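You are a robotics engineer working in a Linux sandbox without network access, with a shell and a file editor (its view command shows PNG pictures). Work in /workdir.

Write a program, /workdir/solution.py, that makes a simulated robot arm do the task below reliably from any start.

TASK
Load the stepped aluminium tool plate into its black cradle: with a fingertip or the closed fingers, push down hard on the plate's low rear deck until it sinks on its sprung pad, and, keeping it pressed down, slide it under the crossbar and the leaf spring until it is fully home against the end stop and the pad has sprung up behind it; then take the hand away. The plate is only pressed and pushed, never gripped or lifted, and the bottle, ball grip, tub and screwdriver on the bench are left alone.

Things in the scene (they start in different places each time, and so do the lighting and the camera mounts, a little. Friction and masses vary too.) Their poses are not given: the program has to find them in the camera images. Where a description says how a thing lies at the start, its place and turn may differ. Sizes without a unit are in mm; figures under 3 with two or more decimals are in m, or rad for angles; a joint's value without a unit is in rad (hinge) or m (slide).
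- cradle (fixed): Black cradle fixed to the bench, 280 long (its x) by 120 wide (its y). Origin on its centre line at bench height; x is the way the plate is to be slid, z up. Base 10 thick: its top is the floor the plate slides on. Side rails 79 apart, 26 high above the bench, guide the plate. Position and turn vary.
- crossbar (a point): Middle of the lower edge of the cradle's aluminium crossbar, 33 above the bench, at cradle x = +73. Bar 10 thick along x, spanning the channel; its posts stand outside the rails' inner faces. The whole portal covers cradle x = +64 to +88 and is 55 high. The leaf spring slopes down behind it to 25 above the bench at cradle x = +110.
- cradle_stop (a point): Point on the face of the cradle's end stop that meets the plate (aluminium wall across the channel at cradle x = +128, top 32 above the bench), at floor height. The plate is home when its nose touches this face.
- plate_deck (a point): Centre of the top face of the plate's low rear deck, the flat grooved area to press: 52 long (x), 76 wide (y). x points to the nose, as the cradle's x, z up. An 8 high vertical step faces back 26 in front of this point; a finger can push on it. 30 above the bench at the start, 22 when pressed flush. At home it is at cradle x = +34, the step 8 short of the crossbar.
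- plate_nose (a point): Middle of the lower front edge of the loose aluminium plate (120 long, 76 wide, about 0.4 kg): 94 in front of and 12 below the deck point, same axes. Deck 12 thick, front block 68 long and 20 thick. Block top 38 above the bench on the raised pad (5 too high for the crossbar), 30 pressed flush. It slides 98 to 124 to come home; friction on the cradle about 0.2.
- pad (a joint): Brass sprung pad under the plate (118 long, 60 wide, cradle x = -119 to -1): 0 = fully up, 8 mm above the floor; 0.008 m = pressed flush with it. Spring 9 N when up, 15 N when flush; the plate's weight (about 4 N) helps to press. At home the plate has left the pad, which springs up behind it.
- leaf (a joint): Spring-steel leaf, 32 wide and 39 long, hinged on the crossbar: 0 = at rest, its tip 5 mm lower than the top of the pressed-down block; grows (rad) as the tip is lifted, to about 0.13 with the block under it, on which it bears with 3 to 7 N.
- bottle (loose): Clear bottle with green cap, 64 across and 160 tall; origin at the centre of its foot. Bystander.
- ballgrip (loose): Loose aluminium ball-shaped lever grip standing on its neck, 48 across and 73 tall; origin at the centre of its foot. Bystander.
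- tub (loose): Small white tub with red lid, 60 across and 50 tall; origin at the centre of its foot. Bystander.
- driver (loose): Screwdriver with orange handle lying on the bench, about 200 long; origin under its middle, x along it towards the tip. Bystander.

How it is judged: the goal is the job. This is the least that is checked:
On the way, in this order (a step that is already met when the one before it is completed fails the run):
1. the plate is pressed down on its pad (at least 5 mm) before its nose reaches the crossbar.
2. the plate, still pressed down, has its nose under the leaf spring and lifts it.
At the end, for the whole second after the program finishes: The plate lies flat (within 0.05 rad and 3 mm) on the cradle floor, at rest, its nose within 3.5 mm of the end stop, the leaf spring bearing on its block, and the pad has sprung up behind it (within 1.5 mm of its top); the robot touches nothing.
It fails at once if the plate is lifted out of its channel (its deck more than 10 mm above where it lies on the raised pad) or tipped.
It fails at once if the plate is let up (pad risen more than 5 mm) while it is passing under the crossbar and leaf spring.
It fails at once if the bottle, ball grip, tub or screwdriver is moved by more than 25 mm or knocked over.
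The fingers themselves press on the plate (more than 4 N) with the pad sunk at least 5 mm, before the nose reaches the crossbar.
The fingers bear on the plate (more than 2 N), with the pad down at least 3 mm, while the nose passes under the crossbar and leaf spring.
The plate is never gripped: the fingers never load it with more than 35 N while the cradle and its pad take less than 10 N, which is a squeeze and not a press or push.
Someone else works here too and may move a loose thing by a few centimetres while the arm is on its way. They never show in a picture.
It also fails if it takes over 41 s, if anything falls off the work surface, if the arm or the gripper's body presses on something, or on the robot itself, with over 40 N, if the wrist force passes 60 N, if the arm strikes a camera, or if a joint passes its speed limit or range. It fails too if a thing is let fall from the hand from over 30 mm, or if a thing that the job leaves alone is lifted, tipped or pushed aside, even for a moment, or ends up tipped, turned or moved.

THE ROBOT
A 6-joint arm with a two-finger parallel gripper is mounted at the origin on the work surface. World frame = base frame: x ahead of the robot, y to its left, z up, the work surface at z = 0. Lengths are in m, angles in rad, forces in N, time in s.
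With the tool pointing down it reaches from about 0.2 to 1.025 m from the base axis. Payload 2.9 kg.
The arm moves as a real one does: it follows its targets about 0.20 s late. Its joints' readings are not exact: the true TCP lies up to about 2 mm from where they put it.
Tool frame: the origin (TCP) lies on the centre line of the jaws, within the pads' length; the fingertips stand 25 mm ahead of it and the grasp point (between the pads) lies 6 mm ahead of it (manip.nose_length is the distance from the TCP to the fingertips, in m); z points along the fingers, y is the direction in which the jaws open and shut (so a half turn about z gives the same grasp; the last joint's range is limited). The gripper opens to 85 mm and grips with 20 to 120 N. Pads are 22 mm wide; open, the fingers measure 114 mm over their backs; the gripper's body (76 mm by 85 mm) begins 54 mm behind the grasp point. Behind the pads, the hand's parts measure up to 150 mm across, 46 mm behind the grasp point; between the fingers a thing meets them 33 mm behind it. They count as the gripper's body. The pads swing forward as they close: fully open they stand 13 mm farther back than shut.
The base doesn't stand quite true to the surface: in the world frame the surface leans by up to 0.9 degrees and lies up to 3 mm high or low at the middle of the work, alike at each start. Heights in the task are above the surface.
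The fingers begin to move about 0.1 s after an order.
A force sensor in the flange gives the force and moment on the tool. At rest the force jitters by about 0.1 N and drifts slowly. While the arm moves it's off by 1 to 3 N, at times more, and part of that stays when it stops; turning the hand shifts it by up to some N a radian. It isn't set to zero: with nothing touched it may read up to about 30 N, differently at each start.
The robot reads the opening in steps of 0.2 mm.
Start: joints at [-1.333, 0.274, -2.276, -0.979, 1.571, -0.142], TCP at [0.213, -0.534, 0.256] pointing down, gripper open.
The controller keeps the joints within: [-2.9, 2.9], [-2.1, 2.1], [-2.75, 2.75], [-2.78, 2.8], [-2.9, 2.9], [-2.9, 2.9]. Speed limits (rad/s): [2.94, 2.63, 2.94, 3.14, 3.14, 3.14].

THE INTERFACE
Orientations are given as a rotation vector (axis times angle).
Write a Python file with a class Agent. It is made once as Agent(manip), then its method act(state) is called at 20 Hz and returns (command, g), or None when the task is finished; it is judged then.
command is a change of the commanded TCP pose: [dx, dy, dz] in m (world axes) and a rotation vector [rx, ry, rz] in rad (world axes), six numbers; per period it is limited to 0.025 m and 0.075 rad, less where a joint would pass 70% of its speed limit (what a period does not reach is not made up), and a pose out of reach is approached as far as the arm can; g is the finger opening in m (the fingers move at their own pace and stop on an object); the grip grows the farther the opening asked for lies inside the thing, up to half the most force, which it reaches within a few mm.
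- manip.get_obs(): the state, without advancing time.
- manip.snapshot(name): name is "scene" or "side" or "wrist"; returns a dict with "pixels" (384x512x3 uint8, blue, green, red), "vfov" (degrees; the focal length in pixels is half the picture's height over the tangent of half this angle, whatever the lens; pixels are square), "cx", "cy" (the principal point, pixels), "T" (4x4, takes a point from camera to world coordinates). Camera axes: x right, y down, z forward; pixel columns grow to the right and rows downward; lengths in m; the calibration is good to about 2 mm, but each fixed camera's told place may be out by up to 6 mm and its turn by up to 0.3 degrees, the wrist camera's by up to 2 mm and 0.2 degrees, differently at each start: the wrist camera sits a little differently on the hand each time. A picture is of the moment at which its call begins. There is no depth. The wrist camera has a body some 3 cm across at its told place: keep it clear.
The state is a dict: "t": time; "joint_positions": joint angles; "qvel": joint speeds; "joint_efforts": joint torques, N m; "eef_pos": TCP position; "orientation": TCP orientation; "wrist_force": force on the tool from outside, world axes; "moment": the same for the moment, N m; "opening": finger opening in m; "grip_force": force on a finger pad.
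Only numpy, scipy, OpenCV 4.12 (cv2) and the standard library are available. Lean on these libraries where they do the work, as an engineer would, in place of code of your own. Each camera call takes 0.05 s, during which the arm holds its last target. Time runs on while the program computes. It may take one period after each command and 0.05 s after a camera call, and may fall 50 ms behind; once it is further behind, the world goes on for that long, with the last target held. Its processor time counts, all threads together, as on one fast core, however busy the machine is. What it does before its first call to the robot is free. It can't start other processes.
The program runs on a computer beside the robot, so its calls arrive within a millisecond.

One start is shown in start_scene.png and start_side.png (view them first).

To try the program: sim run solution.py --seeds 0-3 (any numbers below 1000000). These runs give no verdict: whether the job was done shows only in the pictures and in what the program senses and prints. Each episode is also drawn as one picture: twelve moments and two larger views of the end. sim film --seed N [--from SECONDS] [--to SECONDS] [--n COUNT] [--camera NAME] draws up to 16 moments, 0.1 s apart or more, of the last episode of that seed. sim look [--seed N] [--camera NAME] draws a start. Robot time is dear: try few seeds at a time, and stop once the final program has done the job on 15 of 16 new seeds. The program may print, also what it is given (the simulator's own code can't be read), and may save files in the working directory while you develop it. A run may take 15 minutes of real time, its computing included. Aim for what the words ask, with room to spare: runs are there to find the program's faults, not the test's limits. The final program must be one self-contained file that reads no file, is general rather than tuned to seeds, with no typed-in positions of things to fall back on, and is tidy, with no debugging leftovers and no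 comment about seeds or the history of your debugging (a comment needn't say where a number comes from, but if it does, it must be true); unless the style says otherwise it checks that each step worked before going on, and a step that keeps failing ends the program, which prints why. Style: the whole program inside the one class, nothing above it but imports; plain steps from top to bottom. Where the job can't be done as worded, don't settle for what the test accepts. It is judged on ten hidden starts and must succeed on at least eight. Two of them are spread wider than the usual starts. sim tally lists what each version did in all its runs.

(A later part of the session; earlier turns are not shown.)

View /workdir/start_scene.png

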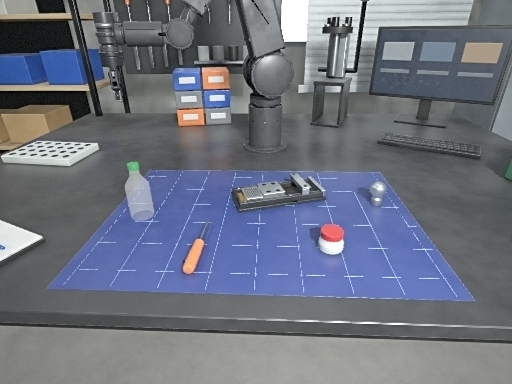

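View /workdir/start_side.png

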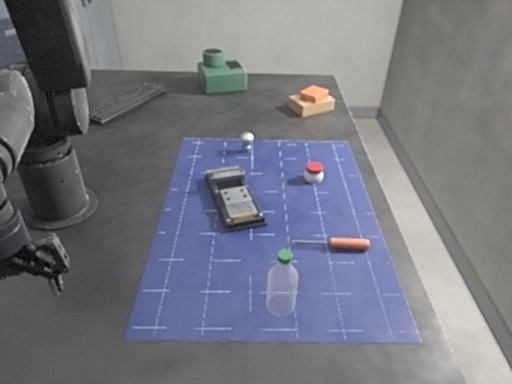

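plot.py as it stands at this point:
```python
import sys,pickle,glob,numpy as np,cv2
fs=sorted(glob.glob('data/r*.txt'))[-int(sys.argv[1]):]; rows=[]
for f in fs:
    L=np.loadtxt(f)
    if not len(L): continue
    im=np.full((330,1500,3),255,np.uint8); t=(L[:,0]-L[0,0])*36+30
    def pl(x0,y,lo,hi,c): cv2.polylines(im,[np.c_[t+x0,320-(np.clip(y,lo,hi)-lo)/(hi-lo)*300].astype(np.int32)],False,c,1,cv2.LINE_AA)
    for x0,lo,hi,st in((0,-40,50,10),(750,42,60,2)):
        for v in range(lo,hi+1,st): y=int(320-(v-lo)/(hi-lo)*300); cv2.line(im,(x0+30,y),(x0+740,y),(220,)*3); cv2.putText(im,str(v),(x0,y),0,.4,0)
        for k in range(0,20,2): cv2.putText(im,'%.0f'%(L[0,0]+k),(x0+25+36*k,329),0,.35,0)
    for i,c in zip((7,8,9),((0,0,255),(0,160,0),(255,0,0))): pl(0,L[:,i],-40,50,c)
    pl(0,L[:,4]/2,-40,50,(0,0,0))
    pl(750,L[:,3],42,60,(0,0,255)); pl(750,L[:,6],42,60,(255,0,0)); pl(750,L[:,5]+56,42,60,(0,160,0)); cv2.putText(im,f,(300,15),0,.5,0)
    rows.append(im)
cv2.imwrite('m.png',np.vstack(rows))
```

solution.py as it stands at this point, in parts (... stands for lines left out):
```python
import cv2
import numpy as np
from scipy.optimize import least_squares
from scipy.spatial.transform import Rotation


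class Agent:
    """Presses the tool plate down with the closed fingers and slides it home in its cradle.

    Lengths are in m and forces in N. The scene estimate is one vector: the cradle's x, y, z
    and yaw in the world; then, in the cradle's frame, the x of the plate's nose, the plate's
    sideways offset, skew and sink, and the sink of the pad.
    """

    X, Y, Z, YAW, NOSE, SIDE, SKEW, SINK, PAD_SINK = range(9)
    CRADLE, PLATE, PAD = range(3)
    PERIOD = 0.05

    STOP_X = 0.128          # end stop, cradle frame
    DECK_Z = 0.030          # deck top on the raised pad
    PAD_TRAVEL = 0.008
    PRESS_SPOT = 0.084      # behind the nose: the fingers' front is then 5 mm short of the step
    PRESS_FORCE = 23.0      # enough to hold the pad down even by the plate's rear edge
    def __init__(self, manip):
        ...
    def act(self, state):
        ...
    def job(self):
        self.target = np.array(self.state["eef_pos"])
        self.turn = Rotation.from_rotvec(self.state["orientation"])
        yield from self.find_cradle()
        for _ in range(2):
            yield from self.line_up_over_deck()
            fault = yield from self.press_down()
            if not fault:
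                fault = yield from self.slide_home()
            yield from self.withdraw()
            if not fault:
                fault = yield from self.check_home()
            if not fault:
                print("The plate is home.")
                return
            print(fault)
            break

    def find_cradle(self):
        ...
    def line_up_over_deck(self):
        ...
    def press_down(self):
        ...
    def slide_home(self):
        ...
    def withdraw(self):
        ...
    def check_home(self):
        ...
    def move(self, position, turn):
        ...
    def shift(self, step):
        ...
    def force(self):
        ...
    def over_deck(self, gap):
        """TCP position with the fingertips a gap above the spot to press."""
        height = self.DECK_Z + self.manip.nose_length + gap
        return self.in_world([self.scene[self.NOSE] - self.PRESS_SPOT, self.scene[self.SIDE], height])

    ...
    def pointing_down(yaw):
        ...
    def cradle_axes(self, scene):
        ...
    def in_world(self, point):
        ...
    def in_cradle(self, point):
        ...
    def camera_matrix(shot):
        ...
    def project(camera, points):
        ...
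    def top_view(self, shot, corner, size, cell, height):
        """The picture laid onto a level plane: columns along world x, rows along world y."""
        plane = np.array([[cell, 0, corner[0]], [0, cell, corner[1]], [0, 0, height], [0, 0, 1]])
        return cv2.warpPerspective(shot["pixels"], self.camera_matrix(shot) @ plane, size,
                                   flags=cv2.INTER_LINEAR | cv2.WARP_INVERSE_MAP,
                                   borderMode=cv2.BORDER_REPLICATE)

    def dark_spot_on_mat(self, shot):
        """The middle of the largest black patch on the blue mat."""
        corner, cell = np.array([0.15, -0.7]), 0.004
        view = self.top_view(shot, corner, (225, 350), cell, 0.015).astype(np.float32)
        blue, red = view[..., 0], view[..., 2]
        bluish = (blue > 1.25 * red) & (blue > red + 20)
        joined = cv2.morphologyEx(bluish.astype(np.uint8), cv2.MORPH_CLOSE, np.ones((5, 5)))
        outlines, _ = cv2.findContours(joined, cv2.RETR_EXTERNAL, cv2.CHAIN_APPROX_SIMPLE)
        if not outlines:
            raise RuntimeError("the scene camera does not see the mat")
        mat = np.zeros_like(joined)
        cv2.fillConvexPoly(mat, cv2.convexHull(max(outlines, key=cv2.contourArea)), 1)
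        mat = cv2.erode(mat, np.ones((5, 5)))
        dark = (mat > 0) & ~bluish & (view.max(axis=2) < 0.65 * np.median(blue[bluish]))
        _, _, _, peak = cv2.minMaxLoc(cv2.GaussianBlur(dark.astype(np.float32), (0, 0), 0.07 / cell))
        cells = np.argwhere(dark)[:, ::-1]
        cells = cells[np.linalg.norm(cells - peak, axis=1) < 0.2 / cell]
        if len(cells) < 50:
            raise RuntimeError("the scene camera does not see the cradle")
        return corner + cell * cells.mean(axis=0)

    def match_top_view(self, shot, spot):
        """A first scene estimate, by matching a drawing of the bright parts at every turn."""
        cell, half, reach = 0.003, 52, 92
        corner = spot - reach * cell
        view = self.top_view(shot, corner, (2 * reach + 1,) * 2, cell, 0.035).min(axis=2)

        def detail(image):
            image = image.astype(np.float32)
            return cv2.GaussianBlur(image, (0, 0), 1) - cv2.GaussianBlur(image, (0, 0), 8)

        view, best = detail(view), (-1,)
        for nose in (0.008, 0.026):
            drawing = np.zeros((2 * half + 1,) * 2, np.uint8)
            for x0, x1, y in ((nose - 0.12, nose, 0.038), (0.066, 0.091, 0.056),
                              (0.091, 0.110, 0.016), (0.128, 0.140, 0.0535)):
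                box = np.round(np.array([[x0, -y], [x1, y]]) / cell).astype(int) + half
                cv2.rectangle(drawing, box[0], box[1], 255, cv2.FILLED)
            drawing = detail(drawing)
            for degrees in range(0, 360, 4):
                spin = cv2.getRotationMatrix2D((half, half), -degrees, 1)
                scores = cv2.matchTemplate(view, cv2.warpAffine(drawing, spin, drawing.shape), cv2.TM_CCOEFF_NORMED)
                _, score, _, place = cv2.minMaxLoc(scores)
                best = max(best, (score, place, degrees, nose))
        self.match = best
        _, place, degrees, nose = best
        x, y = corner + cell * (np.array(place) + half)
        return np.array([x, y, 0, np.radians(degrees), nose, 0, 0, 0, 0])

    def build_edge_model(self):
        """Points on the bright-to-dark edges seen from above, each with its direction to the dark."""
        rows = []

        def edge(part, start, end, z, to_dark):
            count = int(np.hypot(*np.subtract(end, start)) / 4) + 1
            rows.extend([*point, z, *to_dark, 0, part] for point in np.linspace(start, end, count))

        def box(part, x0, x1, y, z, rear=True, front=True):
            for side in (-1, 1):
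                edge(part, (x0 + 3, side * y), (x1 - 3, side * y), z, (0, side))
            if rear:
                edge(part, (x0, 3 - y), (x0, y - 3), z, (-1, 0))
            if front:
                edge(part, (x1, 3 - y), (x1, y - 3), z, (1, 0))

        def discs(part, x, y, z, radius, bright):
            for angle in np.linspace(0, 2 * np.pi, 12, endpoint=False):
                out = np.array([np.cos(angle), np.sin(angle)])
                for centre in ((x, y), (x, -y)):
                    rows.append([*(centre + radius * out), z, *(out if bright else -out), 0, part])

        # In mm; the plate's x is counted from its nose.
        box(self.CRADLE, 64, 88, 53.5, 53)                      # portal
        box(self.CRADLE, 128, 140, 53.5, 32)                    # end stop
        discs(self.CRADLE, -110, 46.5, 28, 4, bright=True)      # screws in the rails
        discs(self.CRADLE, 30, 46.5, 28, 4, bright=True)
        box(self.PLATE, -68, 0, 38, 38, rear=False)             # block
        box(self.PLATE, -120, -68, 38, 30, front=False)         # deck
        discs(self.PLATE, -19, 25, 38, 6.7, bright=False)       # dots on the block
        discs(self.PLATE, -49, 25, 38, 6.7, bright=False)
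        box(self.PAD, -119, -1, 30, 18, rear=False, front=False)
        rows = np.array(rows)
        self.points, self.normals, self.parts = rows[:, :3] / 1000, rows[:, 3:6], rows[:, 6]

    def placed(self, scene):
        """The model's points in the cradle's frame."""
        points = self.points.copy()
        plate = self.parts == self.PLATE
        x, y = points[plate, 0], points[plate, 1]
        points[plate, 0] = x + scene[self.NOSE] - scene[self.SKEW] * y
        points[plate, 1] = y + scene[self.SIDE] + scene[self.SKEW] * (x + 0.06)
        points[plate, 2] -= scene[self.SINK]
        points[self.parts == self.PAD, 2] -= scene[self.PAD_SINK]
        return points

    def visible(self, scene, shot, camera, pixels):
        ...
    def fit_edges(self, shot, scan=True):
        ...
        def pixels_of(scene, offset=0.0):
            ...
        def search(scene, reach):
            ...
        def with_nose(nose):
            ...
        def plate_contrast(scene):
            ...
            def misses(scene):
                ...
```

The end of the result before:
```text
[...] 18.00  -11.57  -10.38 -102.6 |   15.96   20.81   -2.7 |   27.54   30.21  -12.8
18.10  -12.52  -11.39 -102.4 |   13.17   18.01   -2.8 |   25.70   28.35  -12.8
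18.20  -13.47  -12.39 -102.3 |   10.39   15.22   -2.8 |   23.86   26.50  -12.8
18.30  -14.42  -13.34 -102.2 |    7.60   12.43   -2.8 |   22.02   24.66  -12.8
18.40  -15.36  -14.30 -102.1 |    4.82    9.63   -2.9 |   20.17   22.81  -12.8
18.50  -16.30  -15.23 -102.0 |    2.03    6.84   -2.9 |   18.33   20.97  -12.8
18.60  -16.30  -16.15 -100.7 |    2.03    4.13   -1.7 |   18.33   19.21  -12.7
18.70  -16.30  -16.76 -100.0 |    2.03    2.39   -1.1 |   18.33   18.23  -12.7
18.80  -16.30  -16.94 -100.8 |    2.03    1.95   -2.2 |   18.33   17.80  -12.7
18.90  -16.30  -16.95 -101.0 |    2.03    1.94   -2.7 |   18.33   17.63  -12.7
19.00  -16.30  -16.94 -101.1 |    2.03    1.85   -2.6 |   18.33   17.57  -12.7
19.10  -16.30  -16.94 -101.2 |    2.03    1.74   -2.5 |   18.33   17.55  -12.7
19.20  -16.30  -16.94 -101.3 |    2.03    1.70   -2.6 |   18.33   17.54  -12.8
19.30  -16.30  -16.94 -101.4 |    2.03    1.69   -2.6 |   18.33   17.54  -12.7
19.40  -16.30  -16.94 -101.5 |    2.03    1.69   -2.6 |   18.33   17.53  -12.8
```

```bash
cd /workdir; cat > solution.py <<'E'
import cv2
import numpy as np
from scipy.optimize import least_squares
from scipy.spatial.transform import Rotation


class Agent:
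    """Presses the tool plate down with the closed fingers and slides it home in its cradle.

    Lengths are in m and forces in N. The scene estimate is one vector: the cradle's x, y, z
    and yaw in the world; then, in the cradle's frame, the x of the plate's nose, the plate's
    sideways offset, skew and sink, and the sink of the pad.

    A joint that has to reverse sticks for a moment while the others move on, which can drive
    the fingers into the plate. Moves under load are therefore planned in the first four joints
    (base, shoulder, elbow, wrist), and the wrist alone regulates the pressing force.
    """

    X, Y, Z, YAW, NOSE, SIDE, SKEW, SINK, PAD_SINK = range(9)
    CRADLE, PLATE, PAD = range(3)
    PERIOD = 0.05

    CROSSBAR_X = 0.068      # near face of the crossbar, cradle frame
    STOP_X = 0.128          # face of the end stop, cradle frame
    DECK_Z = 0.030          # top of the deck on the raised pad
    PAD_TRAVEL = 0.008
    PRESS_SPOT = 0.084      # behind the nose: the fingers' front is then 5 mm short of the step
    PRESS_FORCE = 23.0      # holds the pad down even when only the plate's rear edge is on it
    WRIST_LEVER = 0.241     # level distance from the wrist joint to the downward-pointing fingers

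    def __init__(self, manip):
        self.manip = manip
        self.build_edge_model()
        self.steps = self.job()

    def act(self, state):
        self.state = state
        try:
            command = next(self.steps, None)
        except RuntimeError as reason:
            print("Stopped:", reason)
            return None
        return None if command is None else (command, 0.0)

    # ------------------------------------------------------------------ the job

    def job(self):
        self.target = np.array(self.state["eef_pos"])
        self.turn = Rotation.from_rotvec(self.state["orientation"])
        yield from self.find_cradle()
        for _ in range(2):
            yield from self.line_up_over_deck()
            fault = yield from self.press_down()
            if not fault:
                fault = yield from self.slide_home()
            yield from self.withdraw()
            if not fault:
                fault = yield from self.check_home()
            if not fault:
                print("The plate is home.")
                return
            print("Attempt failed:", fault)
        raise RuntimeError("the plate is not home after two attempts")

    def find_cradle(self):
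        """Finds the cradle roughly with the scene camera, then exactly with the wrist camera."""
        spot = self.dark_patch_on_mat(self.manip.snapshot("scene"))
        bearing = np.arctan2(spot[1], spot[0])
        for back, aside in ((0.04, 0), (0.10, 0.07), (0.02, -0.07)):
            turn = self.pointing_down(bearing)
            yield from self.move([*spot, 0.27] + turn.apply([-back, aside, 0]), turn)
            shot = self.manip.snapshot("wrist")
            self.scene = self.match_top_view(shot, spot)
            if self.fit_edges(shot):
                break
        else:
            raise RuntimeError("the wrist camera cannot make out the cradle")
        yield from self.look_from([-0.085, 0, 0.145])

    def line_up_over_deck(self):
        """Brings the fingertips just above the deck, following the plate if it has been moved."""
        for _ in range(3):
            nose = self.scene[self.NOSE]
            yield from self.look_from(self.over_deck(0.032))
            if abs(self.scene[self.NOSE] - nose) < 0.005:
                yield from self.move(self.in_world(self.over_deck(0.007)), self.pointing_down(self.hand_yaw()))
                return
        raise RuntimeError("the plate does not stay where it was seen")

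    def press_down(self):
        """Sinks the plate until it bears on the cradle's floor. Returns what went wrong, if anything."""
        readings = []
        for _ in range(6):
            readings.append(self.state["wrist_force"])
            yield np.zeros(6)
        self.tare = np.mean(readings, axis=0)
        flush = self.DECK_Z - self.PAD_TRAVEL + self.manip.nose_length
        for _ in range(180):
            press, height = self.force()[2], self.hand()[2]
            if press > self.PRESS_FORCE - 2:
                return None if height < flush + 0.003 else "the plate did not sink flush"
            if height < flush - 0.005:
                break
            speed = 0.006 if press < 3 else 0.0002 * (self.PRESS_FORCE - press)
            yield self.step_to(self.target - [0, 0, speed * self.PERIOD], self.turn)
        return "the fingers did not find the deck"

    def slide_home(self):
        """Slides the pressed plate until the end stop is felt. Returns what went wrong, if anything."""
        home = self.STOP_X - self.PRESS_SPOT
        length = home + 0.018 - self.in_cradle(self.target)[0]
        start = self.joints_at(self.target)
        travel = self.joints_at(self.target + length * self.cradle_axes(self.scene)[:, 0]) - start

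        # Lean against the friction of each joint that must turn the other way than in pressing.
        pressing = self.joints_at(self.target - [0, 0, 0.001]) - start
        lean = np.sign(travel) * (travel * pressing < 0) * [0, 0.0028, 0.002, 0.0015]
        height = self.target[2]
        for _ in range(20):
            yield self.step_to(*self.pose_of(start + lean))

        done = speed = 0.0
        for _ in range(340):
            drag, _, press = self.force() * [-1, 1, 1]
            left = home - self.hand()[0]
            if left < 0.002 and drag - 0.3 * press > 10:
                return None
            if drag > 32 or press > 48:
                return f"the plate jammed {left * 1000:.0f} mm short of the stop"
            if done > length:
                break
            speed = min(speed + 0.008 * self.PERIOD, np.clip(left + 0.004, 0.004, 0.015))
            done += speed * self.PERIOD * np.clip((42 - press) / 10, 0, 1)
            excess = press - self.PRESS_FORCE
            height += 0.00015 * (excess - np.clip(excess, -1.5, 1.5)) * self.PERIOD
            joints = start + travel * done / length
            joints[3] += (self.pose_of(joints)[0][2] - height) / self.WRIST_LEVER
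            yield self.step_to(*self.pose_of(joints))
        return "the end stop was not felt"

    def withdraw(self):
        """Takes the load off, lifts clear with the shoulder alone, then rises."""
        joints = self.joints_at(self.target)
        back = np.sign(self.joints_at(self.target - 0.001 * self.cradle_axes(self.scene)[:, 0])[0] - joints[0])
        for change in ([0.003 * back, 0, 0, -0.008], [0.005 * back, -0.010, 0, 0]):
            joints = joints + change
            for _ in range(14):
                yield self.step_to(*self.pose_of(joints))
        clear = self.in_cradle(self.target) + [-0.006, 0, 0.05]
        yield from self.move(self.in_world(clear), self.pointing_down(self.hand_yaw()), settle=0)

    def check_home(self):
        """Looks at the result. Returns what is wrong, if anything."""
        yield from self.look_from([0.0, 0, 0.17])
        gap = self.STOP_X - self.scene[self.NOSE]
        if gap > 0.002:
            return f"the plate is {gap * 1000:.1f} mm short of the stop"
        if abs(self.scene[self.SINK] - self.PAD_TRAVEL) > 0.003:
            return "the plate does not lie on the cradle's floor"
        if self.scene[self.PAD_SINK] > self.PAD_TRAVEL / 2:
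            return "the pad has not sprung up"
        return None

    def look_from(self, point):
        """Updates the scene from a TCP position in the cradle's frame, or from a spot near it."""
        for offset in ([0, 0, 0], [0, 0.025, 0.04], [-0.02, -0.025, 0.08]):
            yield from self.move(self.in_world(np.add(point, offset)), self.pointing_down(self.hand_yaw()))
            if self.fit_edges(self.manip.snapshot("wrist")):
                return
        raise RuntimeError("the wrist camera cannot make out the plate in its cradle")

    # ------------------------------------------------------------------ motion

    def move(self, position, turn, settle=10):
        """Moves smoothly in a straight line, then waits some periods for the arm to settle."""
        origin, facing = self.target, self.turn
        line, swing = position - origin, (turn * facing.inv()).as_rotvec()
        seconds = max(0.45 + np.linalg.norm(line) / 0.3, 0.3 + np.linalg.norm(swing) / 0.95)
        for phase in np.linspace(0, 1, int(seconds / self.PERIOD) + 1)[1:]:
            share = 3 * phase**2 - 2 * phase**3
            yield self.step_to(origin + share * line, Rotation.from_rotvec(share * swing) * facing)
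        for _ in range(settle):
            yield np.zeros(6)

    def step_to(self, position, turn):
        """The command that takes the commanded pose to the given one."""
        command = np.r_[position - self.target, (turn * self.turn.inv()).as_rotvec()]
        self.target, self.turn = position, turn
        return command

    def pose_of(self, joints):
        """TCP position and turn for the first four joints' angles, with the fifth at a right angle."""
        base, shoulder, elbow, wrist = joints
        forearm = shoulder - elbow
        tilt = forearm + wrist - np.pi / 2
        reach = 0.458 * np.sin(shoulder) + 0.367 * np.sin(forearm)
        height = 0.3216 + 0.458 * np.cos(shoulder) + 0.367 * np.cos(forearm)
        hand = Rotation.from_euler("yz", [tilt, base])
        position = [reach * np.cos(base), reach * np.sin(base), height] + hand.apply([self.WRIST_LEVER, 0.0815, -0.202])
        return position, hand * self.pointing_down(self.hand_yaw() - base)

    def joints_at(self, position):
        """The first four joints' angles that put the TCP at a position, pointing down."""
        def error(joints):
            return np.r_[self.pose_of(joints)[0] - position, joints[1] - joints[2] + joints[3] - np.pi / 2]

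        return least_squares(error, self.state["joint_positions"][:4], method="lm").x

    def hand_yaw(self):
        """Along the cradle with the camera ahead, as nearly as the last joint's range allows."""
        base = np.arctan2(self.scene[self.Y], self.scene[self.X]) - 0.14
        return base + np.clip((self.scene[self.YAW] - base + np.pi) % (2 * np.pi) - np.pi, -2.6, 2.6)

    @staticmethod
    def pointing_down(yaw):
        return Rotation.from_euler("xz", [np.pi, yaw])

    # ------------------------------------------------------------------ the cradle's frame

    def cradle_axes(self, scene):
        c, s = np.cos(scene[self.YAW]), np.sin(scene[self.YAW])
        return np.array([[c, -s, 0], [s, c, 0], [0, 0, 1]])

    def in_world(self, point):
        return self.scene[:3] + self.cradle_axes(self.scene) @ point

    def in_cradle(self, point):
        return (point - self.scene[:3]) @ self.cradle_axes(self.scene)

    def hand(self):
        return self.in_cradle(self.state["eef_pos"])

    def force(self):
        return (self.state["wrist_force"] - self.tare) @ self.cradle_axes(self.scene)

    def over_deck(self, gap):
        """TCP position with the fingertips a gap above the spot to press."""
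        height = self.DECK_Z + self.manip.nose_length + gap
        return [self.scene[self.NOSE] - self.PRESS_SPOT, self.scene[self.SIDE], height]

    # ------------------------------------------------------------------ vision

    @staticmethod
    def camera_matrix(shot):
        focal = shot["pixels"].shape[0] / 2 / np.tan(np.radians(shot["vfov"]) / 2)
        lens = np.array([[focal, 0, shot["cx"]], [0, focal, shot["cy"]], [0, 0, 1]])
        return lens @ np.linalg.inv(shot["T"])[:3]

    @staticmethod
    def project(camera, points):
        rays = points @ camera[:, :3].T + camera[:, 3]
        return rays[..., :2] / rays[..., 2:]

    def top_view(self, shot, corner, size, cell, height):
        """The picture laid onto a level plane: columns along world x, rows along world y."""
        plane = np.array([[cell, 0, corner[0]], [0, cell, corner[1]], [0, 0, height], [0, 0, 1]])
        return cv2.warpPerspective(shot["pixels"], self.camera_matrix(shot) @ plane, size,
                                   flags=cv2.INTER_LINEAR | cv2.WARP_INVERSE_MAP,
                                   borderMode=cv2.BORDER_REPLICATE)

    def dark_patch_on_mat(self, shot):
        """World x, y of the middle of the largest black patch on the blue mat."""
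        corner, cell = np.array([0.15, -0.7]), 0.004
        view = self.top_view(shot, corner, (225, 350), cell, 0.015).astype(np.float32)
        blue, red = view[..., 0], view[..., 2]
        bluish = (blue > 1.25 * red) & (blue > red + 20)
        joined = cv2.morphologyEx(bluish.astype(np.uint8), cv2.MORPH_CLOSE, np.ones((5, 5)))
        outlines, _ = cv2.findContours(joined, cv2.RETR_EXTERNAL, cv2.CHAIN_APPROX_SIMPLE)
        if not outlines:
            raise RuntimeError("the scene camera does not see the mat")
        mat = np.zeros_like(joined)
        cv2.fillConvexPoly(mat, cv2.convexHull(max(outlines, key=cv2.contourArea)), 1)
        mat = cv2.erode(mat, np.ones((5, 5)))
        dark = (mat > 0) & ~bluish & (view.max(axis=2) < 0.65 * np.median(blue[bluish]))
        _, _, _, peak = cv2.minMaxLoc(cv2.GaussianBlur(dark.astype(np.float32), (0, 0), 0.07 / cell))
        cells = np.argwhere(dark)[:, ::-1]
        cells = cells[np.linalg.norm(cells - peak, axis=1) < 0.2 / cell]
        if len(cells) < 50:
            raise RuntimeError("the scene camera does not see the cradle")
        return corner + cell * cells.mean(axis=0)

    def match_top_view(self, shot, spot):
        """A first scene estimate, by matching a drawing of the bright parts at every turn."""
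        cell, half, reach = 0.003, 52, 92
        corner = spot - reach * cell
        view = self.top_view(shot, corner, (2 * reach + 1,) * 2, cell, 0.035).min(axis=2)

        def detail(image):
            image = image.astype(np.float32)
            return cv2.GaussianBlur(image, (0, 0), 1) - cv2.GaussianBlur(image, (0, 0), 8)

        view, best = detail(view), (-1,)
        for nose in (0.005, 0.018, 0.031):
            drawing = np.zeros((2 * half + 1,) * 2, np.uint8)
            for x0, x1, y in ((nose - 0.12, nose, 0.038), (0.066, 0.091, 0.056),
                              (0.091, 0.110, 0.016), (0.128, 0.140, 0.0535)):
                box = np.round(np.array([[x0, -y], [x1, y]]) / cell).astype(int) + half
                cv2.rectangle(drawing, box[0], box[1], 255, cv2.FILLED)
            drawing = detail(drawing)
            for degrees in range(0, 360, 4):
                spin = cv2.getRotationMatrix2D((half, half), -degrees, 1)
                turned = cv2.warpAffine(drawing, spin, drawing.shape)
                _, score, _, place = cv2.minMaxLoc(cv2.matchTemplate(view, turned, cv2.TM_CCOEFF_NORMED))
                best = max(best, (score, place, degrees, nose))
        _, place, degrees, nose = best
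        x, y = corner + cell * (np.array(place) + half)
        return np.array([x, y, 0, np.radians(degrees), nose, 0, 0, 0, 0])

    def build_edge_model(self):
        """Points on the bright-to-dark edges seen from above, each with its direction to the dark."""
        rows = []

        def edge(part, start, end, z, to_dark):
            count = int(np.hypot(*np.subtract(end, start)) / 4) + 1
            rows.extend([*point, z, *to_dark, 0, part] for point in np.linspace(start, end, count))

        def box(part, x0, x1, y, z, rear=True, front=True):
            for side in (-1, 1):
                edge(part, (x0 + 3, side * y), (x1 - 3, side * y), z, (0, side))
            if rear:
                edge(part, (x0, 3 - y), (x0, y - 3), z, (-1, 0))
            if front:
                edge(part, (x1, 3 - y), (x1, y - 3), z, (1, 0))

        def discs(part, x, y, z, radius, bright):
            for angle in np.linspace(0, 2 * np.pi, 12, endpoint=False):
                out = np.array([np.cos(angle), np.sin(angle)])
                for centre in ((x, y), (x, -y)):
                    rows.append([*(centre + radius * out), z, *(out if bright else -out), 0, part])

        # In mm; the plate's x is counted from its nose.
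        box(self.CRADLE, 64, 88, 53.5, 53)                      # portal
        box(self.CRADLE, 128, 140, 53.5, 32)                    # end stop
        discs(self.CRADLE, -110, 46.5, 28, 4, bright=True)      # screws in the rails
        discs(self.CRADLE, 30, 46.5, 28, 4, bright=True)
        box(self.PLATE, -68, 0, 38, 38, rear=False)             # block
        box(self.PLATE, -120, -68, 38, 30, front=False)         # deck
        discs(self.PLATE, -19, 25, 38, 6.7, bright=False)       # dots on the block
        discs(self.PLATE, -49, 25, 38, 6.7, bright=False)
        box(self.PAD, -119, -1, 30, 18, rear=False, front=False)
        rows = np.array(rows)
        self.points, self.normals, self.parts = rows[:, :3] / 1000, rows[:, 3:6], rows[:, 6]

    def placed(self, scene):
        """The model's points in the cradle's frame."""
        points = self.points.copy()
        plate = self.parts == self.PLATE
        x, y = points[plate, 0], points[plate, 1]
        points[plate, 0] = x + scene[self.NOSE] - scene[self.SKEW] * y
        points[plate, 1] = y + scene[self.SIDE] + scene[self.SKEW] * (x + 0.06)
        points[plate, 2] -= scene[self.SINK]
        points[self.parts == self.PAD, 2] -= scene[self.PAD_SINK]
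        return points

    def visible(self, scene, shot, camera, pixels):
        """Which model points are in the picture and not behind the hand, the portal or the plate."""
        points = self.placed(scene)
        eye = (shot["T"][:3, 3] - scene[:3]) @ self.cradle_axes(scene)
        u, v = pixels.T
        tip = self.project(camera, self.target + self.turn.apply([0.011, 0, self.manip.nose_length]))
        seen = (u > 6) & (u < shot["pixels"].shape[1] - 6) & (v > 6)
        seen &= v < tip[1] + np.where(abs(u - tip[0]) > 40, 35, -8)
        nose = scene[self.NOSE]
        for x0, x1, y, z in ((0.061, 0.091, 0.057, 0.052), (0.061, 0.082, 0.057, 0.039),
                             (nose - 0.123, nose + 0.003, 0.04, 0.021)):
            crossing = points + (eye - points) * ((z - points[:, 2:]) / (eye[2] - points[:, 2:]))
            seen &= ~((points[:, 2] < z - 0.002) & (crossing[:, 0] > x0) & (crossing[:, 0] < x1)
                      & (abs(crossing[:, 1]) < y))
        return seen

    def fit_edges(self, shot):
        """Fits the edge model to a wrist picture; takes the fit, and returns True, if it is good."""
        camera = self.camera_matrix(shot)
        image = cv2.GaussianBlur(shot["pixels"][..., 2].astype(np.float32), (0, 0), 0.7)

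        def pixels_of(scene, offset=0.0):
            return self.project(camera, scene[:3] + (self.placed(scene) + offset) @ self.cradle_axes(scene).T)

        def find_edges(scene, reach):
            """The sharpest drop in brightness across each model edge, within some pixels of it."""
            pixels = pixels_of(scene)
            along = pixels_of(scene, 0.001 * np.cross(self.normals, [0, 0, 1])) - pixels
            across = along[:, ::-1] * [1, -1] / np.linalg.norm(along, axis=1, keepdims=True)
            offsets = np.arange(-reach - 1, reach + 1.01, 0.25)
            grid = (pixels[:, None] + offsets[:, None] * across[:, None]).astype(np.float32)
            profile = cv2.remap(image, grid, None, cv2.INTER_CUBIC, borderMode=cv2.BORDER_REPLICATE)
            drop = profile[:, :-8] - profile[:, 8:]
            found = pixels + offsets[4:-4][drop.argmax(axis=1), None] * across
            return found, across, drop.max(axis=1), self.visible(scene, shot, camera, pixels)

        def with_nose(nose):
            return np.r_[self.scene[:4], nose, 0, 0, self.PAD_TRAVEL * (nose > self.CROSSBAR_X), 0]

        def plate_contrast(scene):
            _, _, drop, seen = find_edges(scene, 3)
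            return np.sum(np.minimum(drop, 60)[seen & (self.parts == self.PLATE)] - 15)

        scene = expected = max(map(with_nose, np.arange(-0.001, self.STOP_X + 0.001, 0.003)), key=plate_contrast)
        sink_spread = 0.005 if expected[self.SINK] else 0.0001
        spread = np.array([0.01, 0.01, 0.003, 0.05, 0.02, 0.002, 0.02, sink_spread, sink_spread])
        for reach in (8, 5, 3, 2):
            found, across, drop, seen = find_edges(scene, reach)
            used = seen & (drop > 12)

            def misses(scene):
                return np.sum((pixels_of(scene) - found) * across, axis=1)

            scene = least_squares(lambda s: np.r_[misses(s)[used], (s - expected) / spread], scene,
                                  loss="cauchy", f_scale=reach / 3, x_scale=spread, max_nfev=12).x
        agrees = used & (abs(misses(scene)) < 1.2)
        self.dbg = pixels_of(scene), seen, agrees; self.quality = [agrees[self.parts == p].sum() / max(1, seen[self.parts == p].sum()) for p in range(3)]  # DBG
        good = all(agrees[part].sum() > max(12, 0.55 * seen[part].sum())
                   for part in (self.parts == self.CRADLE, self.parts == self.PLATE))
        if good:
            self.scene = scene
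        return good
E
cat solution.py wrap.txt > dev.py; sim run dev.py --seeds 0-1; python3 plot.py 2
```

View /workdir/m.png

```text
seed 0: ran (27.96 s, 0.31 s of it while the program computed)
  peaks (forces smoothed over 0.04 s; joint_speed as a share of its limit): {'wrist_N': 51.02, 'joint_speed': 0.4}
  printed:
    /workdir/data/r179921752929
    fit t=3.1 606.7 7.0 -0.1 65.0 25.6 -0.2 0.1 0.0 0.0 [1. 1. 1.]
    fit t=5.4 607.0 5.4 0.4 65.1 25.4 -0.2 -0.1 0.0 0.0 [1.   0.99 1.  ]
    fit t=6.6 606.9 4.8 0.3 65.0 25.3 -0.4 0.1 0.0 0.0 [1.   0.88 0.  ]
    fit t=26.6 606.7 5.4 0.7 65.0 127.6 -1.4 -0.1 9.8 0.8 [0.99 0.87 1.  ]
    The plate is home.
    end t=26.6
seed 1: stopped at 41.00 s: out of time (41.0 s, 0.31 s of it while the program computed)
  peaks (forces smoothed over 0.04 s; joint_speed as a share of its limit): {'wrist_N': 43.88, 'joint_speed': 0.42}
  printed:
    /workdir/data/r179921752929
    fit t=3.5 673.2 62.4 -1.6 113.2 12.6 -0.0 0.1 0.0 0.0 [1. 1. 1.]
    fit t=6.6 672.3 58.7 -1.6 113.2 12.3 -0.1 -0.1 0.0 0.0 [1.   0.92 0.  ]
    fit t=7.7 672.1 58.1 -1.2 113.1 12.1 -0.2 -0.0 0.0 0.0 [1.   0.85 0.  ]
    fit t=30.1 672.3 58.5 -0.4 113.1 127.7 1.1 0.1 11.1 -0.4 [0.89 0.79 1.  ]
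    Attempt failed: the plate does not lie on the cradle's floor
    fit t=31.4 672.1 58.1 -1.2 113.2 126.7 1.1 -0.2 9.4 0.0 [0.77 0.74 0.  ]
seed 0 drawn, picture: /workdir/pics/film_8_0.png
seed 1 drawn, picture: /workdir/pics/film_8_1.png
2 run
```

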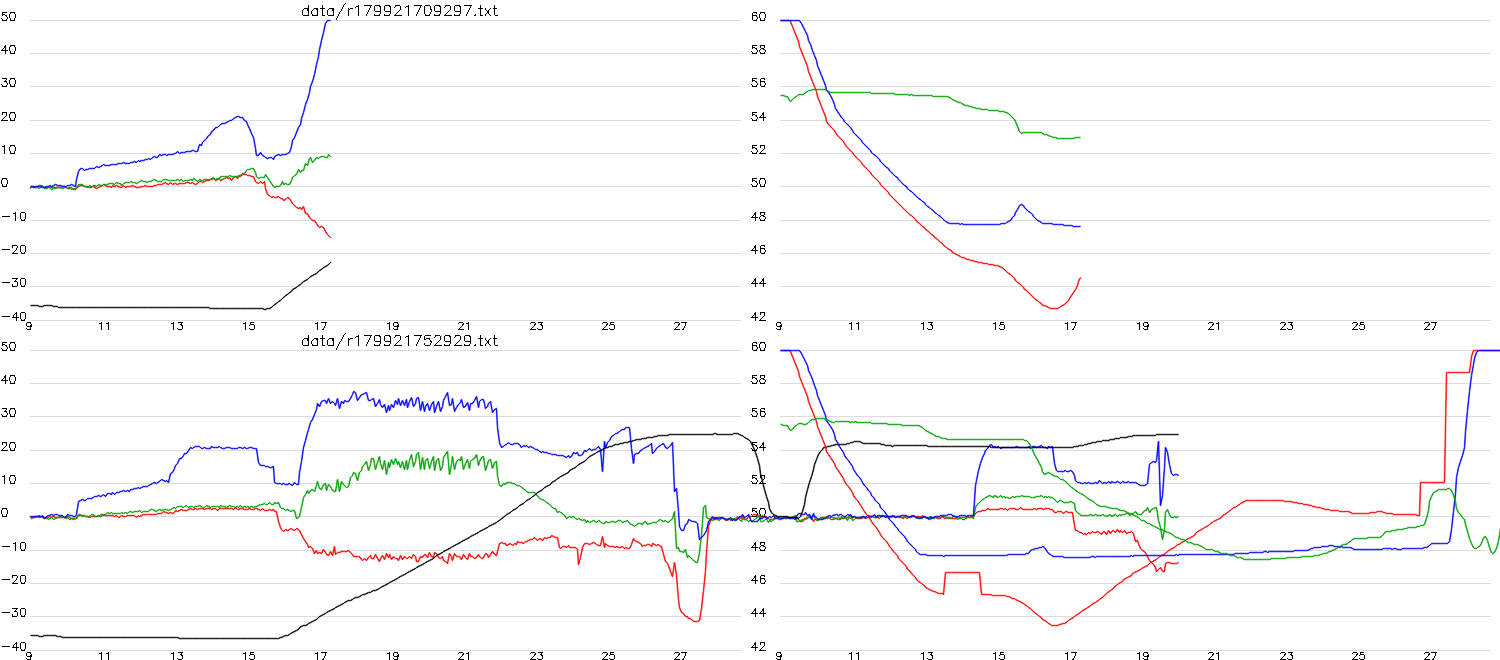

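```bash
cd /workdir; sed -i "s|'/workdir/data/r%d' % (time.time() \* 100)|'/workdir/data/r%03d' % len([f for f in os.listdir('/workdir/data') if f.endswith('.txt')])|; s/import pickle, time/import pickle, os/" wrap.txt
awk '$1>12.8 && $1<29 && (NR%4==0 || ($1>26&&NR%2==0)) {for(i=1;i<=NF;i++)printf "%8.1f",$i; print ""}' data/r179921752929.txt; mkdir -p old; mv data/r1* old/
```

```text
    12.8   -71.9    -0.2    46.4   -72.5    -0.6    48.0     1.4     2.1    10.6  -128.9   909.4 -1973.1 -1312.8  1572.1   -13.7   -13.3    28.4   -11.0    -0.2
    13.0   -71.9    -0.2    45.9   -72.6    -0.7    47.7     1.0     2.6    13.2  -128.9   910.5 -1972.7 -1314.1  1572.1   -13.7   -11.9    27.8   -10.3    -0.2
    13.2   -71.9    -0.2    45.6   -72.8    -1.0    47.7     1.7     3.1    17.3  -128.9   911.2 -1972.2 -1315.4  1572.1   -13.7    -9.8    26.8    -9.6    -0.2
    13.4   -71.9    -0.2    45.5   -72.9    -1.2    47.7     1.9     3.2    19.1  -128.9   911.7 -1971.9 -1316.3  1572.1   -13.7    -8.4    26.2    -9.1    -0.2
    13.6   -71.9    -0.2    45.4   -73.0    -1.3    47.6     2.1     2.8    20.7  -128.9   912.1 -1971.7 -1316.9  1572.1   -13.7    -7.5    25.8    -8.7    -0.2
    13.8   -71.8     0.1    46.6   -73.0    -1.4    47.6     2.3     3.0    20.5  -128.9   912.2 -1971.6 -1317.1  1572.1   -13.7   -22.2    21.3    -8.8    -0.2
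    14.0   -71.8     0.1    46.6   -73.0    -1.4    47.6     2.4     2.9    20.6  -128.9   912.2 -1971.6 -1317.1  1572.1   -13.7   -28.9    18.5    -8.8    -0.2
    14.2   -71.8     0.1    46.6   -73.0    -1.4    47.7     2.4     3.1    20.8  -128.9   912.2 -1971.6 -1317.1  1572.1   -13.7   -29.7    18.1    -8.9    -0.2
    14.4   -71.8     0.1    46.6   -73.0    -1.4    47.7     2.5     3.1    20.4  -128.9   912.2 -1971.6 -1317.1  1572.1   -13.7   -29.8    18.0    -8.9    -0.2
    14.6   -71.8     0.1    46.6   -73.0    -1.4    47.7     2.5     3.4    20.9  -128.9   912.2 -1971.6 -1317.1  1572.1   -13.7   -29.8    18.0    -8.9    -0.2
    14.8   -71.7    -0.2    45.3   -73.0    -1.4    47.7     2.1     3.0    20.4  -128.9   912.2 -1971.6 -1317.1  1572.1   -13.4   -13.8    22.4    -8.9    -0.2
    15.0   -71.2    -0.2    45.3   -73.0    -1.4    47.6     2.2     3.1    20.6  -128.9   912.2 -1971.6 -1317.1  1572.1   -11.7    -7.2    24.4    -9.0    -0.2
    15.2   -70.3    -0.3    45.3   -73.0    -1.4    47.6     2.2     3.2    20.7  -128.9   912.2 -1971.6 -1317.1  1572.1    -7.9    -7.1    22.8    -9.5    -0.2
    15.4   -69.1    -0.4    45.2   -73.0    -1.4    47.7     2.1     3.5    16.3  -128.9   912.2 -1971.6 -1317.4  1572.1    -2.2    -8.2    19.8    -9.4    -0.2
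    15.6   -67.5    -0.4    45.0   -73.0    -1.4    47.7     1.9     3.6    15.1  -128.9   912.2 -1971.6 -1317.5  1572.1     5.5    -9.9    15.5   -10.8    -0.2
    15.8   -65.6    -0.5    44.8   -73.0    -1.4    47.7     2.0     3.5    15.0  -128.9   912.2 -1971.6 -1317.5  1572.1    15.2   -11.9    10.1   -11.6    -0.2
    16.0   -63.3    -0.5    44.5   -72.7    -1.8    48.0    -3.3     2.7    10.0  -128.2   912.2 -1971.6 -1318.5  1572.0    19.2   -14.4     3.5   -10.4    -0.2
    16.2   -60.7    -0.5    44.1   -71.1    -2.6    48.1    -4.0     2.2     9.7  -125.7   912.2 -1971.6 -1319.2  1572.0    19.1   -17.3    -4.2   -10.4    -0.2
    16.4   -57.8    -0.5    43.8   -69.1    -3.5    48.2    -4.2     1.9    10.2  -122.5   912.2 -1971.8 -1319.7  1572.0    19.2   -20.7   -10.0   -10.2    -0.2
    16.6   -54.6    -0.5    43.5   -66.1    -3.5    47.7    -5.3     2.8    16.4  -118.8   912.2 -1974.5 -1321.4  1572.0    19.4   -24.4    -9.5    -8.7    -0.2
    16.8   -51.6    -0.8    43.5   -63.9    -3.7    47.6    -9.4     6.8    26.3  -115.8   912.1 -1976.7 -1323.9  1571.8    24.3   -28.4   -11.3    -6.7    -0.2
    17.0   -48.6    -1.1    43.7   -61.5    -3.9    47.6   -10.2     9.4    32.2  -112.3   912.1 -1979.0 -1326.9  1570.6    25.4   -32.4   -12.8    -5.6     0.5
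    17.2   -46.4    -1.5    44.0   -58.7    -4.3    47.6    -9.7     9.5    34.9  -108.5   912.1 -1981.5 -1330.3  1570.6    25.7   -36.1   -13.4    -5.0     0.5
    17.4   -44.2    -1.9    44.3   -56.4    -4.6    47.6   -10.5     9.2    34.0  -105.2   912.1 -1983.8 -1333.4  1569.9    25.9   -39.3   -13.5    -4.9     0.9
    17.6   -42.0    -2.3    44.6   -54.1    -4.9    47.6   -10.7    11.1    35.5  -102.1   912.1 -1985.9 -1336.3  1569.9    25.9   -42.3   -13.3    -5.1     0.9
    17.8   -39.7    -2.6    44.9   -51.8    -5.2    47.6   -10.3     9.5    34.8   -99.0   912.1 -1988.1 -1339.4  1569.9    25.4   -45.5   -13.3    -5.1     0.9
    18.0   -37.8    -3.0    45.2   -49.5    -5.4    47.6   -11.4    12.5    36.7   -96.0   912.1 -1990.4 -1342.5  1569.8    27.2   -48.5   -12.7    -5.1     0.9
    18.2   -36.2    -3.4    45.5   -47.7    -5.5    47.6   -11.8    13.2    35.8   -93.4   912.1 -1992.5 -1345.3  1569.1    26.7   -50.9   -12.3    -5.4     1.3
    18.4   -34.8    -3.7    45.9   -46.1    -5.5    47.6   -13.2    16.5    37.2   -91.3   912.1 -1994.4 -1347.9  1569.1    28.6   -53.3   -11.1    -5.7     1.3
    18.6   -32.8    -4.0    46.2   -44.5    -5.7    47.6   -12.6    17.5    35.5   -89.1   912.1 -1996.1 -1350.4  1569.1    29.1   -55.6   -10.4    -6.2     1.3
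    18.8   -30.5    -4.4    46.5   -42.6    -5.8    47.6   -12.5    16.1    33.7   -86.5   912.1 -1998.1 -1353.2  1568.5    29.0   -58.4   -10.0    -6.4     1.8
    19.0   -27.9    -4.7    46.8   -40.2    -6.1    47.6   -12.2    16.2    33.3   -83.2   912.1 -2000.2 -1356.1  1568.4    27.3   -61.6   -10.3    -6.7     1.7
    19.2   -25.3    -5.0    47.0   -37.6    -6.3    47.6   -12.5    17.5    34.8   -79.7   912.1 -2002.7 -1359.3  1568.4    28.1   -65.3   -10.2    -6.4     1.7
    19.4   -23.1    -5.3    47.3   -35.0    -6.5    47.7   -12.9    16.6    35.0   -76.2   912.1 -2005.1 -1362.5  1568.4    28.0   -68.6   -10.2    -6.3     1.7
    19.6   -20.8    -5.5    47.6   -32.7    -6.8    47.7   -12.1    16.8    34.5   -73.0   912.1 -2007.3 -1365.5  1568.4    27.8   -71.7   -10.3    -6.5     1.7
    19.8   -18.6    -5.8    47.9   -30.4    -6.9    47.7   -13.4    18.7    35.4   -69.9   912.1 -2009.5 -1368.5  1568.4    28.5   -74.8   -10.0    -6.5     1.7
    20.0   -16.2    -6.1    48.2   -28.0    -7.2    47.7   -11.2    14.3    31.5   -66.7   912.1 -2011.6 -1371.4  1568.5    26.8   -77.9   -10.3    -6.7     1.7
    20.2   -13.6    -6.3    48.4   -25.5    -7.4    47.7   -11.8    16.6    33.6   -63.4   912.1 -2013.9 -1374.5  1568.4    27.4   -81.3   -10.2    -6.7     1.7
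    20.4   -11.1    -6.5    48.7   -22.9    -7.5    47.7   -12.3    17.4    34.5   -59.9   912.1 -2016.3 -1377.7  1568.4    28.2   -84.8   -10.1    -6.5     1.7
    20.6    -8.8    -6.8    49.0   -20.4    -7.7    47.7   -13.4    18.6    36.2   -56.4   912.1 -2018.8 -1380.9  1568.4    28.7   -88.3   -10.1    -6.3     1.7
    20.8    -6.8    -7.0    49.3   -18.0    -7.9    47.7   -13.0    18.1    35.4   -53.2   912.1 -2021.0 -1383.8  1568.4    27.6   -91.2   -10.3    -6.6     1.7
    21.0    -4.2    -7.2    49.6   -15.8    -8.0    47.7   -12.1    17.0    34.1   -50.1   912.1 -2023.1 -1386.7  1568.4    28.2   -94.4   -10.0    -6.6     1.7
    21.2    -1.8    -7.4    49.9   -13.3    -8.1    47.7   -12.8    17.3    34.4   -46.8   912.1 -2025.4 -1389.7  1568.4    27.9   -97.7   -10.1    -6.6     1.7
    21.4     0.6    -7.6    50.1   -10.8    -8.2    47.8   -12.5    17.5    35.0   -43.4   912.1 -2027.8 -1392.8  1568.4    28.2  -101.1    -9.8    -6.5     1.7
    21.6     2.7    -7.8    50.4    -8.4    -8.3    47.8   -12.4    17.8    35.2   -40.1   912.1 -2030.0 -1395.8  1568.4    27.9  -104.2    -9.9    -6.6     1.7
    21.8     5.2    -8.0    50.7    -6.1    -8.4    47.8   -12.1    16.8    33.9   -37.0   912.1 -2032.2 -1398.6  1568.4    27.4  -107.2   -10.0    -6.9     1.7
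    22.0     7.8    -8.1    51.0    -3.6    -8.6    47.8   -11.8    16.5    32.5   -33.6   912.1 -2034.5 -1401.6  1568.4    27.2  -110.6    -9.9    -6.9     1.7
    22.2    10.9    -8.0    51.0    -0.3    -8.6    47.9    -8.1     9.8    21.1   -29.3   911.3 -2037.3 -1403.3  1568.5    22.8  -105.8    -8.6    -8.9     1.7
    22.4    13.9    -7.9    51.0     2.7    -8.6    47.9    -8.0    10.2    21.7   -25.2   910.9 -2040.1 -1405.9  1568.5    23.6  -106.3    -8.7    -8.8     1.7
    22.6    16.9    -7.8    51.0     5.8    -8.6    47.9    -7.5     9.4    21.8   -21.1   910.5 -2042.8 -1408.2  1568.6    23.2  -106.3    -8.9    -8.8     1.7
    22.8    19.9    -7.7    51.0     8.8    -8.5    47.9    -7.6     7.9    21.1   -17.0   910.0 -2045.5 -1410.5  1568.6    22.8  -106.4    -9.2    -8.7     1.7
    23.0    22.9    -7.5    51.0    11.9    -8.5    47.9    -6.9     7.2    20.8   -12.9   909.5 -2048.2 -1412.7  1568.6    22.3  -106.5    -9.5    -8.7     1.7
    23.2    25.9    -7.4    50.9    15.0    -8.5    47.9    -6.7     5.3    19.6    -8.7   909.1 -2050.9 -1414.9  1568.6    21.7  -106.6    -9.9    -8.6     1.7
    23.4    28.9    -7.1    50.8    18.1    -8.4    48.0    -6.6     4.4    19.2    -4.5   908.6 -2053.5 -1417.1  1568.7    21.1  -106.5   -10.5    -8.4     1.7
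    23.6    31.9    -6.9    50.8    21.1    -8.4    48.0    -5.9     2.6    18.6    -0.4   908.1 -2056.1 -1419.2  1568.7    20.5  -106.3   -11.1    -8.2     1.7
    23.8    34.9    -6.6    50.7    24.0    -8.4    48.1    -9.6     1.3    18.3     3.5   907.6 -2058.6 -1421.3  1568.6    22.4  -105.7   -12.3    -7.8     1.7
    24.0    37.9    -6.3    50.5    26.8    -8.3    48.2    -8.7    -0.2    18.4     7.4   907.1 -2061.1 -1423.4  1568.6    22.0  -105.2   -13.2    -7.4     1.7
    24.2    40.9    -6.0    50.5    29.8    -8.2    48.2    -9.2    -0.5    19.0    11.4   906.6 -2063.7 -1425.4  1568.6    21.9  -104.6   -13.7    -7.2     1.7
    24.4    43.9    -5.7    50.4    32.5    -8.0    48.3    -9.3    -1.1    18.7    15.0   906.0 -2066.2 -1427.3  1568.6    23.4  -104.1   -14.5    -6.9     1.7
    24.6    46.6    -5.5    50.3    35.9    -7.8    48.2    -8.4    -1.7    20.3    19.6   905.5 -2069.2 -1429.2  1568.7    20.8  -103.5   -13.9    -6.8     1.7
    24.8    48.6    -5.3    50.3    38.6    -7.6    48.2    -8.2    -1.7    20.6    23.3   905.0 -2071.6 -1431.0  1568.7    20.8  -103.2   -14.0    -6.8     1.7
    25.0    50.2    -5.0    50.2    40.9    -7.3    48.0    -9.2    -2.1    22.4    26.3   904.8 -2073.7 -1432.2  1568.7    20.6  -104.7   -13.9    -6.8     1.7
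    25.2    51.4    -4.9    50.2    42.4    -7.3    48.0    -8.8    -1.4    24.1    28.5   904.8 -2075.0 -1433.8  1568.6    21.3  -106.8   -15.0    -6.0     1.7
    25.4    52.4    -4.8    50.2    43.6    -7.3    48.0    -9.3    -1.2    25.3    30.1   904.8 -2076.0 -1435.0  1568.6    21.5  -108.3   -15.6    -5.5     1.7
    25.6    53.2    -4.8    50.3    44.6    -7.2    48.0    -9.3    -1.5    26.8    31.5   904.8 -2076.8 -1436.0  1568.6    21.7  -109.6   -16.1    -5.2     1.7
    25.8    54.0    -4.7    50.2    45.5    -7.1    48.1    -6.5    -2.8    15.8    32.7   904.3 -2077.9 -1436.4  1568.7    20.1  -103.7   -13.7    -5.8     1.7
    26.0    54.8    -4.6    50.2    46.5    -6.9    48.1    -7.9    -2.0    19.9    34.0   903.9 -2078.9 -1436.4  1568.7    20.7  -103.4   -14.1    -6.6     1.7
    26.1    55.1    -4.5    50.2    46.8    -6.8    48.1    -8.6    -1.7    20.5    34.5   903.8 -2079.2 -1436.4  1568.7    20.9  -102.8   -14.4    -6.9     1.7
    26.2    55.5    -4.5    50.1    47.2    -6.8    48.0    -8.3    -2.3    21.1    35.0   903.6 -2079.5 -1436.5  1568.7    21.0  -102.2   -14.7    -7.2     1.7
    26.3    55.9    -4.4    50.1    47.6    -6.8    48.0    -8.9    -1.9    21.8    35.5   903.5 -2079.8 -1436.5  1568.7    21.1  -101.7   -14.9    -7.5     1.7
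    26.4    56.4    -4.4    50.1    48.0    -6.7    48.1    -8.3    -1.9    19.7    36.0   903.5 -2080.3 -1437.0  1568.7    20.7  -102.5   -14.1    -6.8     1.7
    26.5    56.7    -4.3    50.1    48.4    -6.7    48.1    -8.3    -1.2    21.0    36.6   903.5 -2080.7 -1437.5  1568.7    20.9  -103.0   -14.4    -6.5     1.7
    26.6    57.1    -4.3    50.1    48.8    -6.7    48.1    -8.8    -1.0    21.6    37.1   903.4 -2081.0 -1437.8  1568.7    21.2  -103.5   -14.7    -6.3     1.7
    26.7    57.5    -4.2    50.1    49.0    -6.6    48.1   -13.6    -1.2    20.8    37.4   903.4 -2081.2 -1438.1  1568.5    23.7  -104.1   -15.3    -6.1     1.7
    26.8    57.9    -4.2    50.1    49.0    -6.6    48.1   -15.6    -1.4    21.0    37.5   903.5 -2081.4 -1438.4  1568.5    25.5  -104.6   -15.8    -6.1     1.7
    26.9    55.4    -5.2    52.0    49.1    -6.5    48.1   -18.0    -0.4    22.2    37.6   903.4 -2081.8 -1438.7  1568.5    26.4  -110.8   -14.4    -4.6     1.7
    27.0    55.4    -5.2    52.0    49.3    -6.1    48.2   -17.5    -9.5     8.4    37.6   901.5 -2081.7 -1434.0  1568.5    18.5  -123.1     2.8     5.0     1.7
    27.1    55.4    -5.2    52.0    49.5    -5.1    48.3   -27.3   -10.4    -2.9    37.5   897.2 -2081.8 -1422.8  1567.6    16.2  -106.4    11.3     2.7     2.3
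    27.2    55.4    -5.2    52.0    49.5    -4.6    48.4   -29.1   -10.6    -4.0    37.5   895.0 -2081.8 -1417.3  1567.0    15.6  -109.1    14.8     3.0     2.5
    27.3    55.4    -5.2    52.0    49.5    -4.4    48.4   -30.1   -12.2    -2.2    37.5   894.4 -2081.7 -1415.6  1566.8    15.4  -111.8    16.1     4.0     2.6
    27.4    55.4    -5.2    52.0    49.5    -4.4    48.4   -30.6   -12.4    -1.2    37.5   894.2 -2081.7 -1415.0  1566.7    15.3  -111.8    16.6     4.3     2.6
    27.5    55.4    -5.2    52.0    49.5    -4.3    48.4   -31.3   -13.5    -1.5    37.5   894.1 -2081.7 -1414.7  1566.8    15.3  -111.8    16.9     4.5     2.6
    27.6    51.2    -6.9    58.6    49.5    -4.3    48.4   -31.4   -13.8    -1.9    37.4   894.1 -2081.7 -1414.6  1566.8    13.5  -116.7    16.9     4.5     2.6
    27.7    51.2    -6.9    58.6    49.5    -4.5    49.2   -27.6    -5.6    -6.3    37.5   892.2 -2081.9 -1413.1  1566.8    -1.8  -129.4    17.1     1.5     2.6
    27.8    51.2    -6.9    58.6    49.3    -5.1    51.4   -16.4     3.2    -4.8    37.6   888.1 -2082.0 -1411.3  1566.9    -6.1  -114.8    17.2    -0.9     2.6
    27.9    51.2    -6.9    58.6    49.3    -5.7    53.0    -3.1    -0.6    -1.6    37.7   885.8 -2082.0 -1411.2  1567.2    -7.3  -113.4    17.2    -0.7     2.6
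    28.0    51.2    -6.9    58.6    49.4    -6.0    53.7    -0.6    -1.0    -0.1    37.8   884.5 -2082.0 -1411.0  1568.1    -5.3  -129.0    14.5     0.9     2.4
    28.1    51.2    -6.9    58.6    49.6    -6.5    55.1    -0.5    -1.0    -0.4    37.8   881.3 -2082.0 -1408.1  1570.0    -2.4  -123.1    10.3    -0.2     2.2
    28.2    51.2    -6.9    58.6    49.4    -7.3    57.5    -0.2    -1.2    -0.7    37.8   877.2 -2082.0 -1406.9  1570.6     0.4  -113.7     6.2     0.1     2.2
    28.3    50.8    -6.9    62.3    49.3    -7.8    59.1    -0.4    -0.7    -0.4    37.8   874.5 -2082.0 -1406.0  1571.1     3.1  -113.6     2.0     0.1     2.2
    28.4    49.7    -6.9    71.6    49.4    -7.9    59.8    -1.1    -0.8    -0.9    37.8   872.5 -2082.0 -1403.5  1571.4     4.0  -138.8    -3.5     0.9     2.2
    28.5    48.2    -6.9    83.6    49.5    -7.7    62.2    -0.9    -1.1    -0.3    37.8   864.9 -2082.2 -1392.8  1571.6     0.6  -167.3    -9.0     1.3     2.3
    28.6    46.8    -6.9    95.7    49.7    -7.2    69.0    -1.0    -0.7    -0.9    37.8   845.7 -2084.3 -1371.2  1571.7    -7.2  -164.6    -4.6     1.3     2.2
    28.7    45.7    -6.9   104.9    49.6    -7.4    80.3    -0.4     0.1    -0.9    37.8   816.9 -2086.2 -1341.5  1571.8   -17.4  -136.4    -1.9     1.0     2.2
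    28.8    45.2    -6.9   108.6    49.0    -8.1    93.0    -0.6    -1.4    -0.1    37.2   786.2 -2086.3 -1309.9  1571.8   -17.7  -108.6     0.3     0.6     2.2
    28.9    42.7    -6.6   112.0    47.7    -8.1   103.2    -0.7    -0.8    -0.1    35.4   761.2 -2086.3 -1283.3  1571.8   -17.3   -80.3     4.5    -0.1     2.3
```

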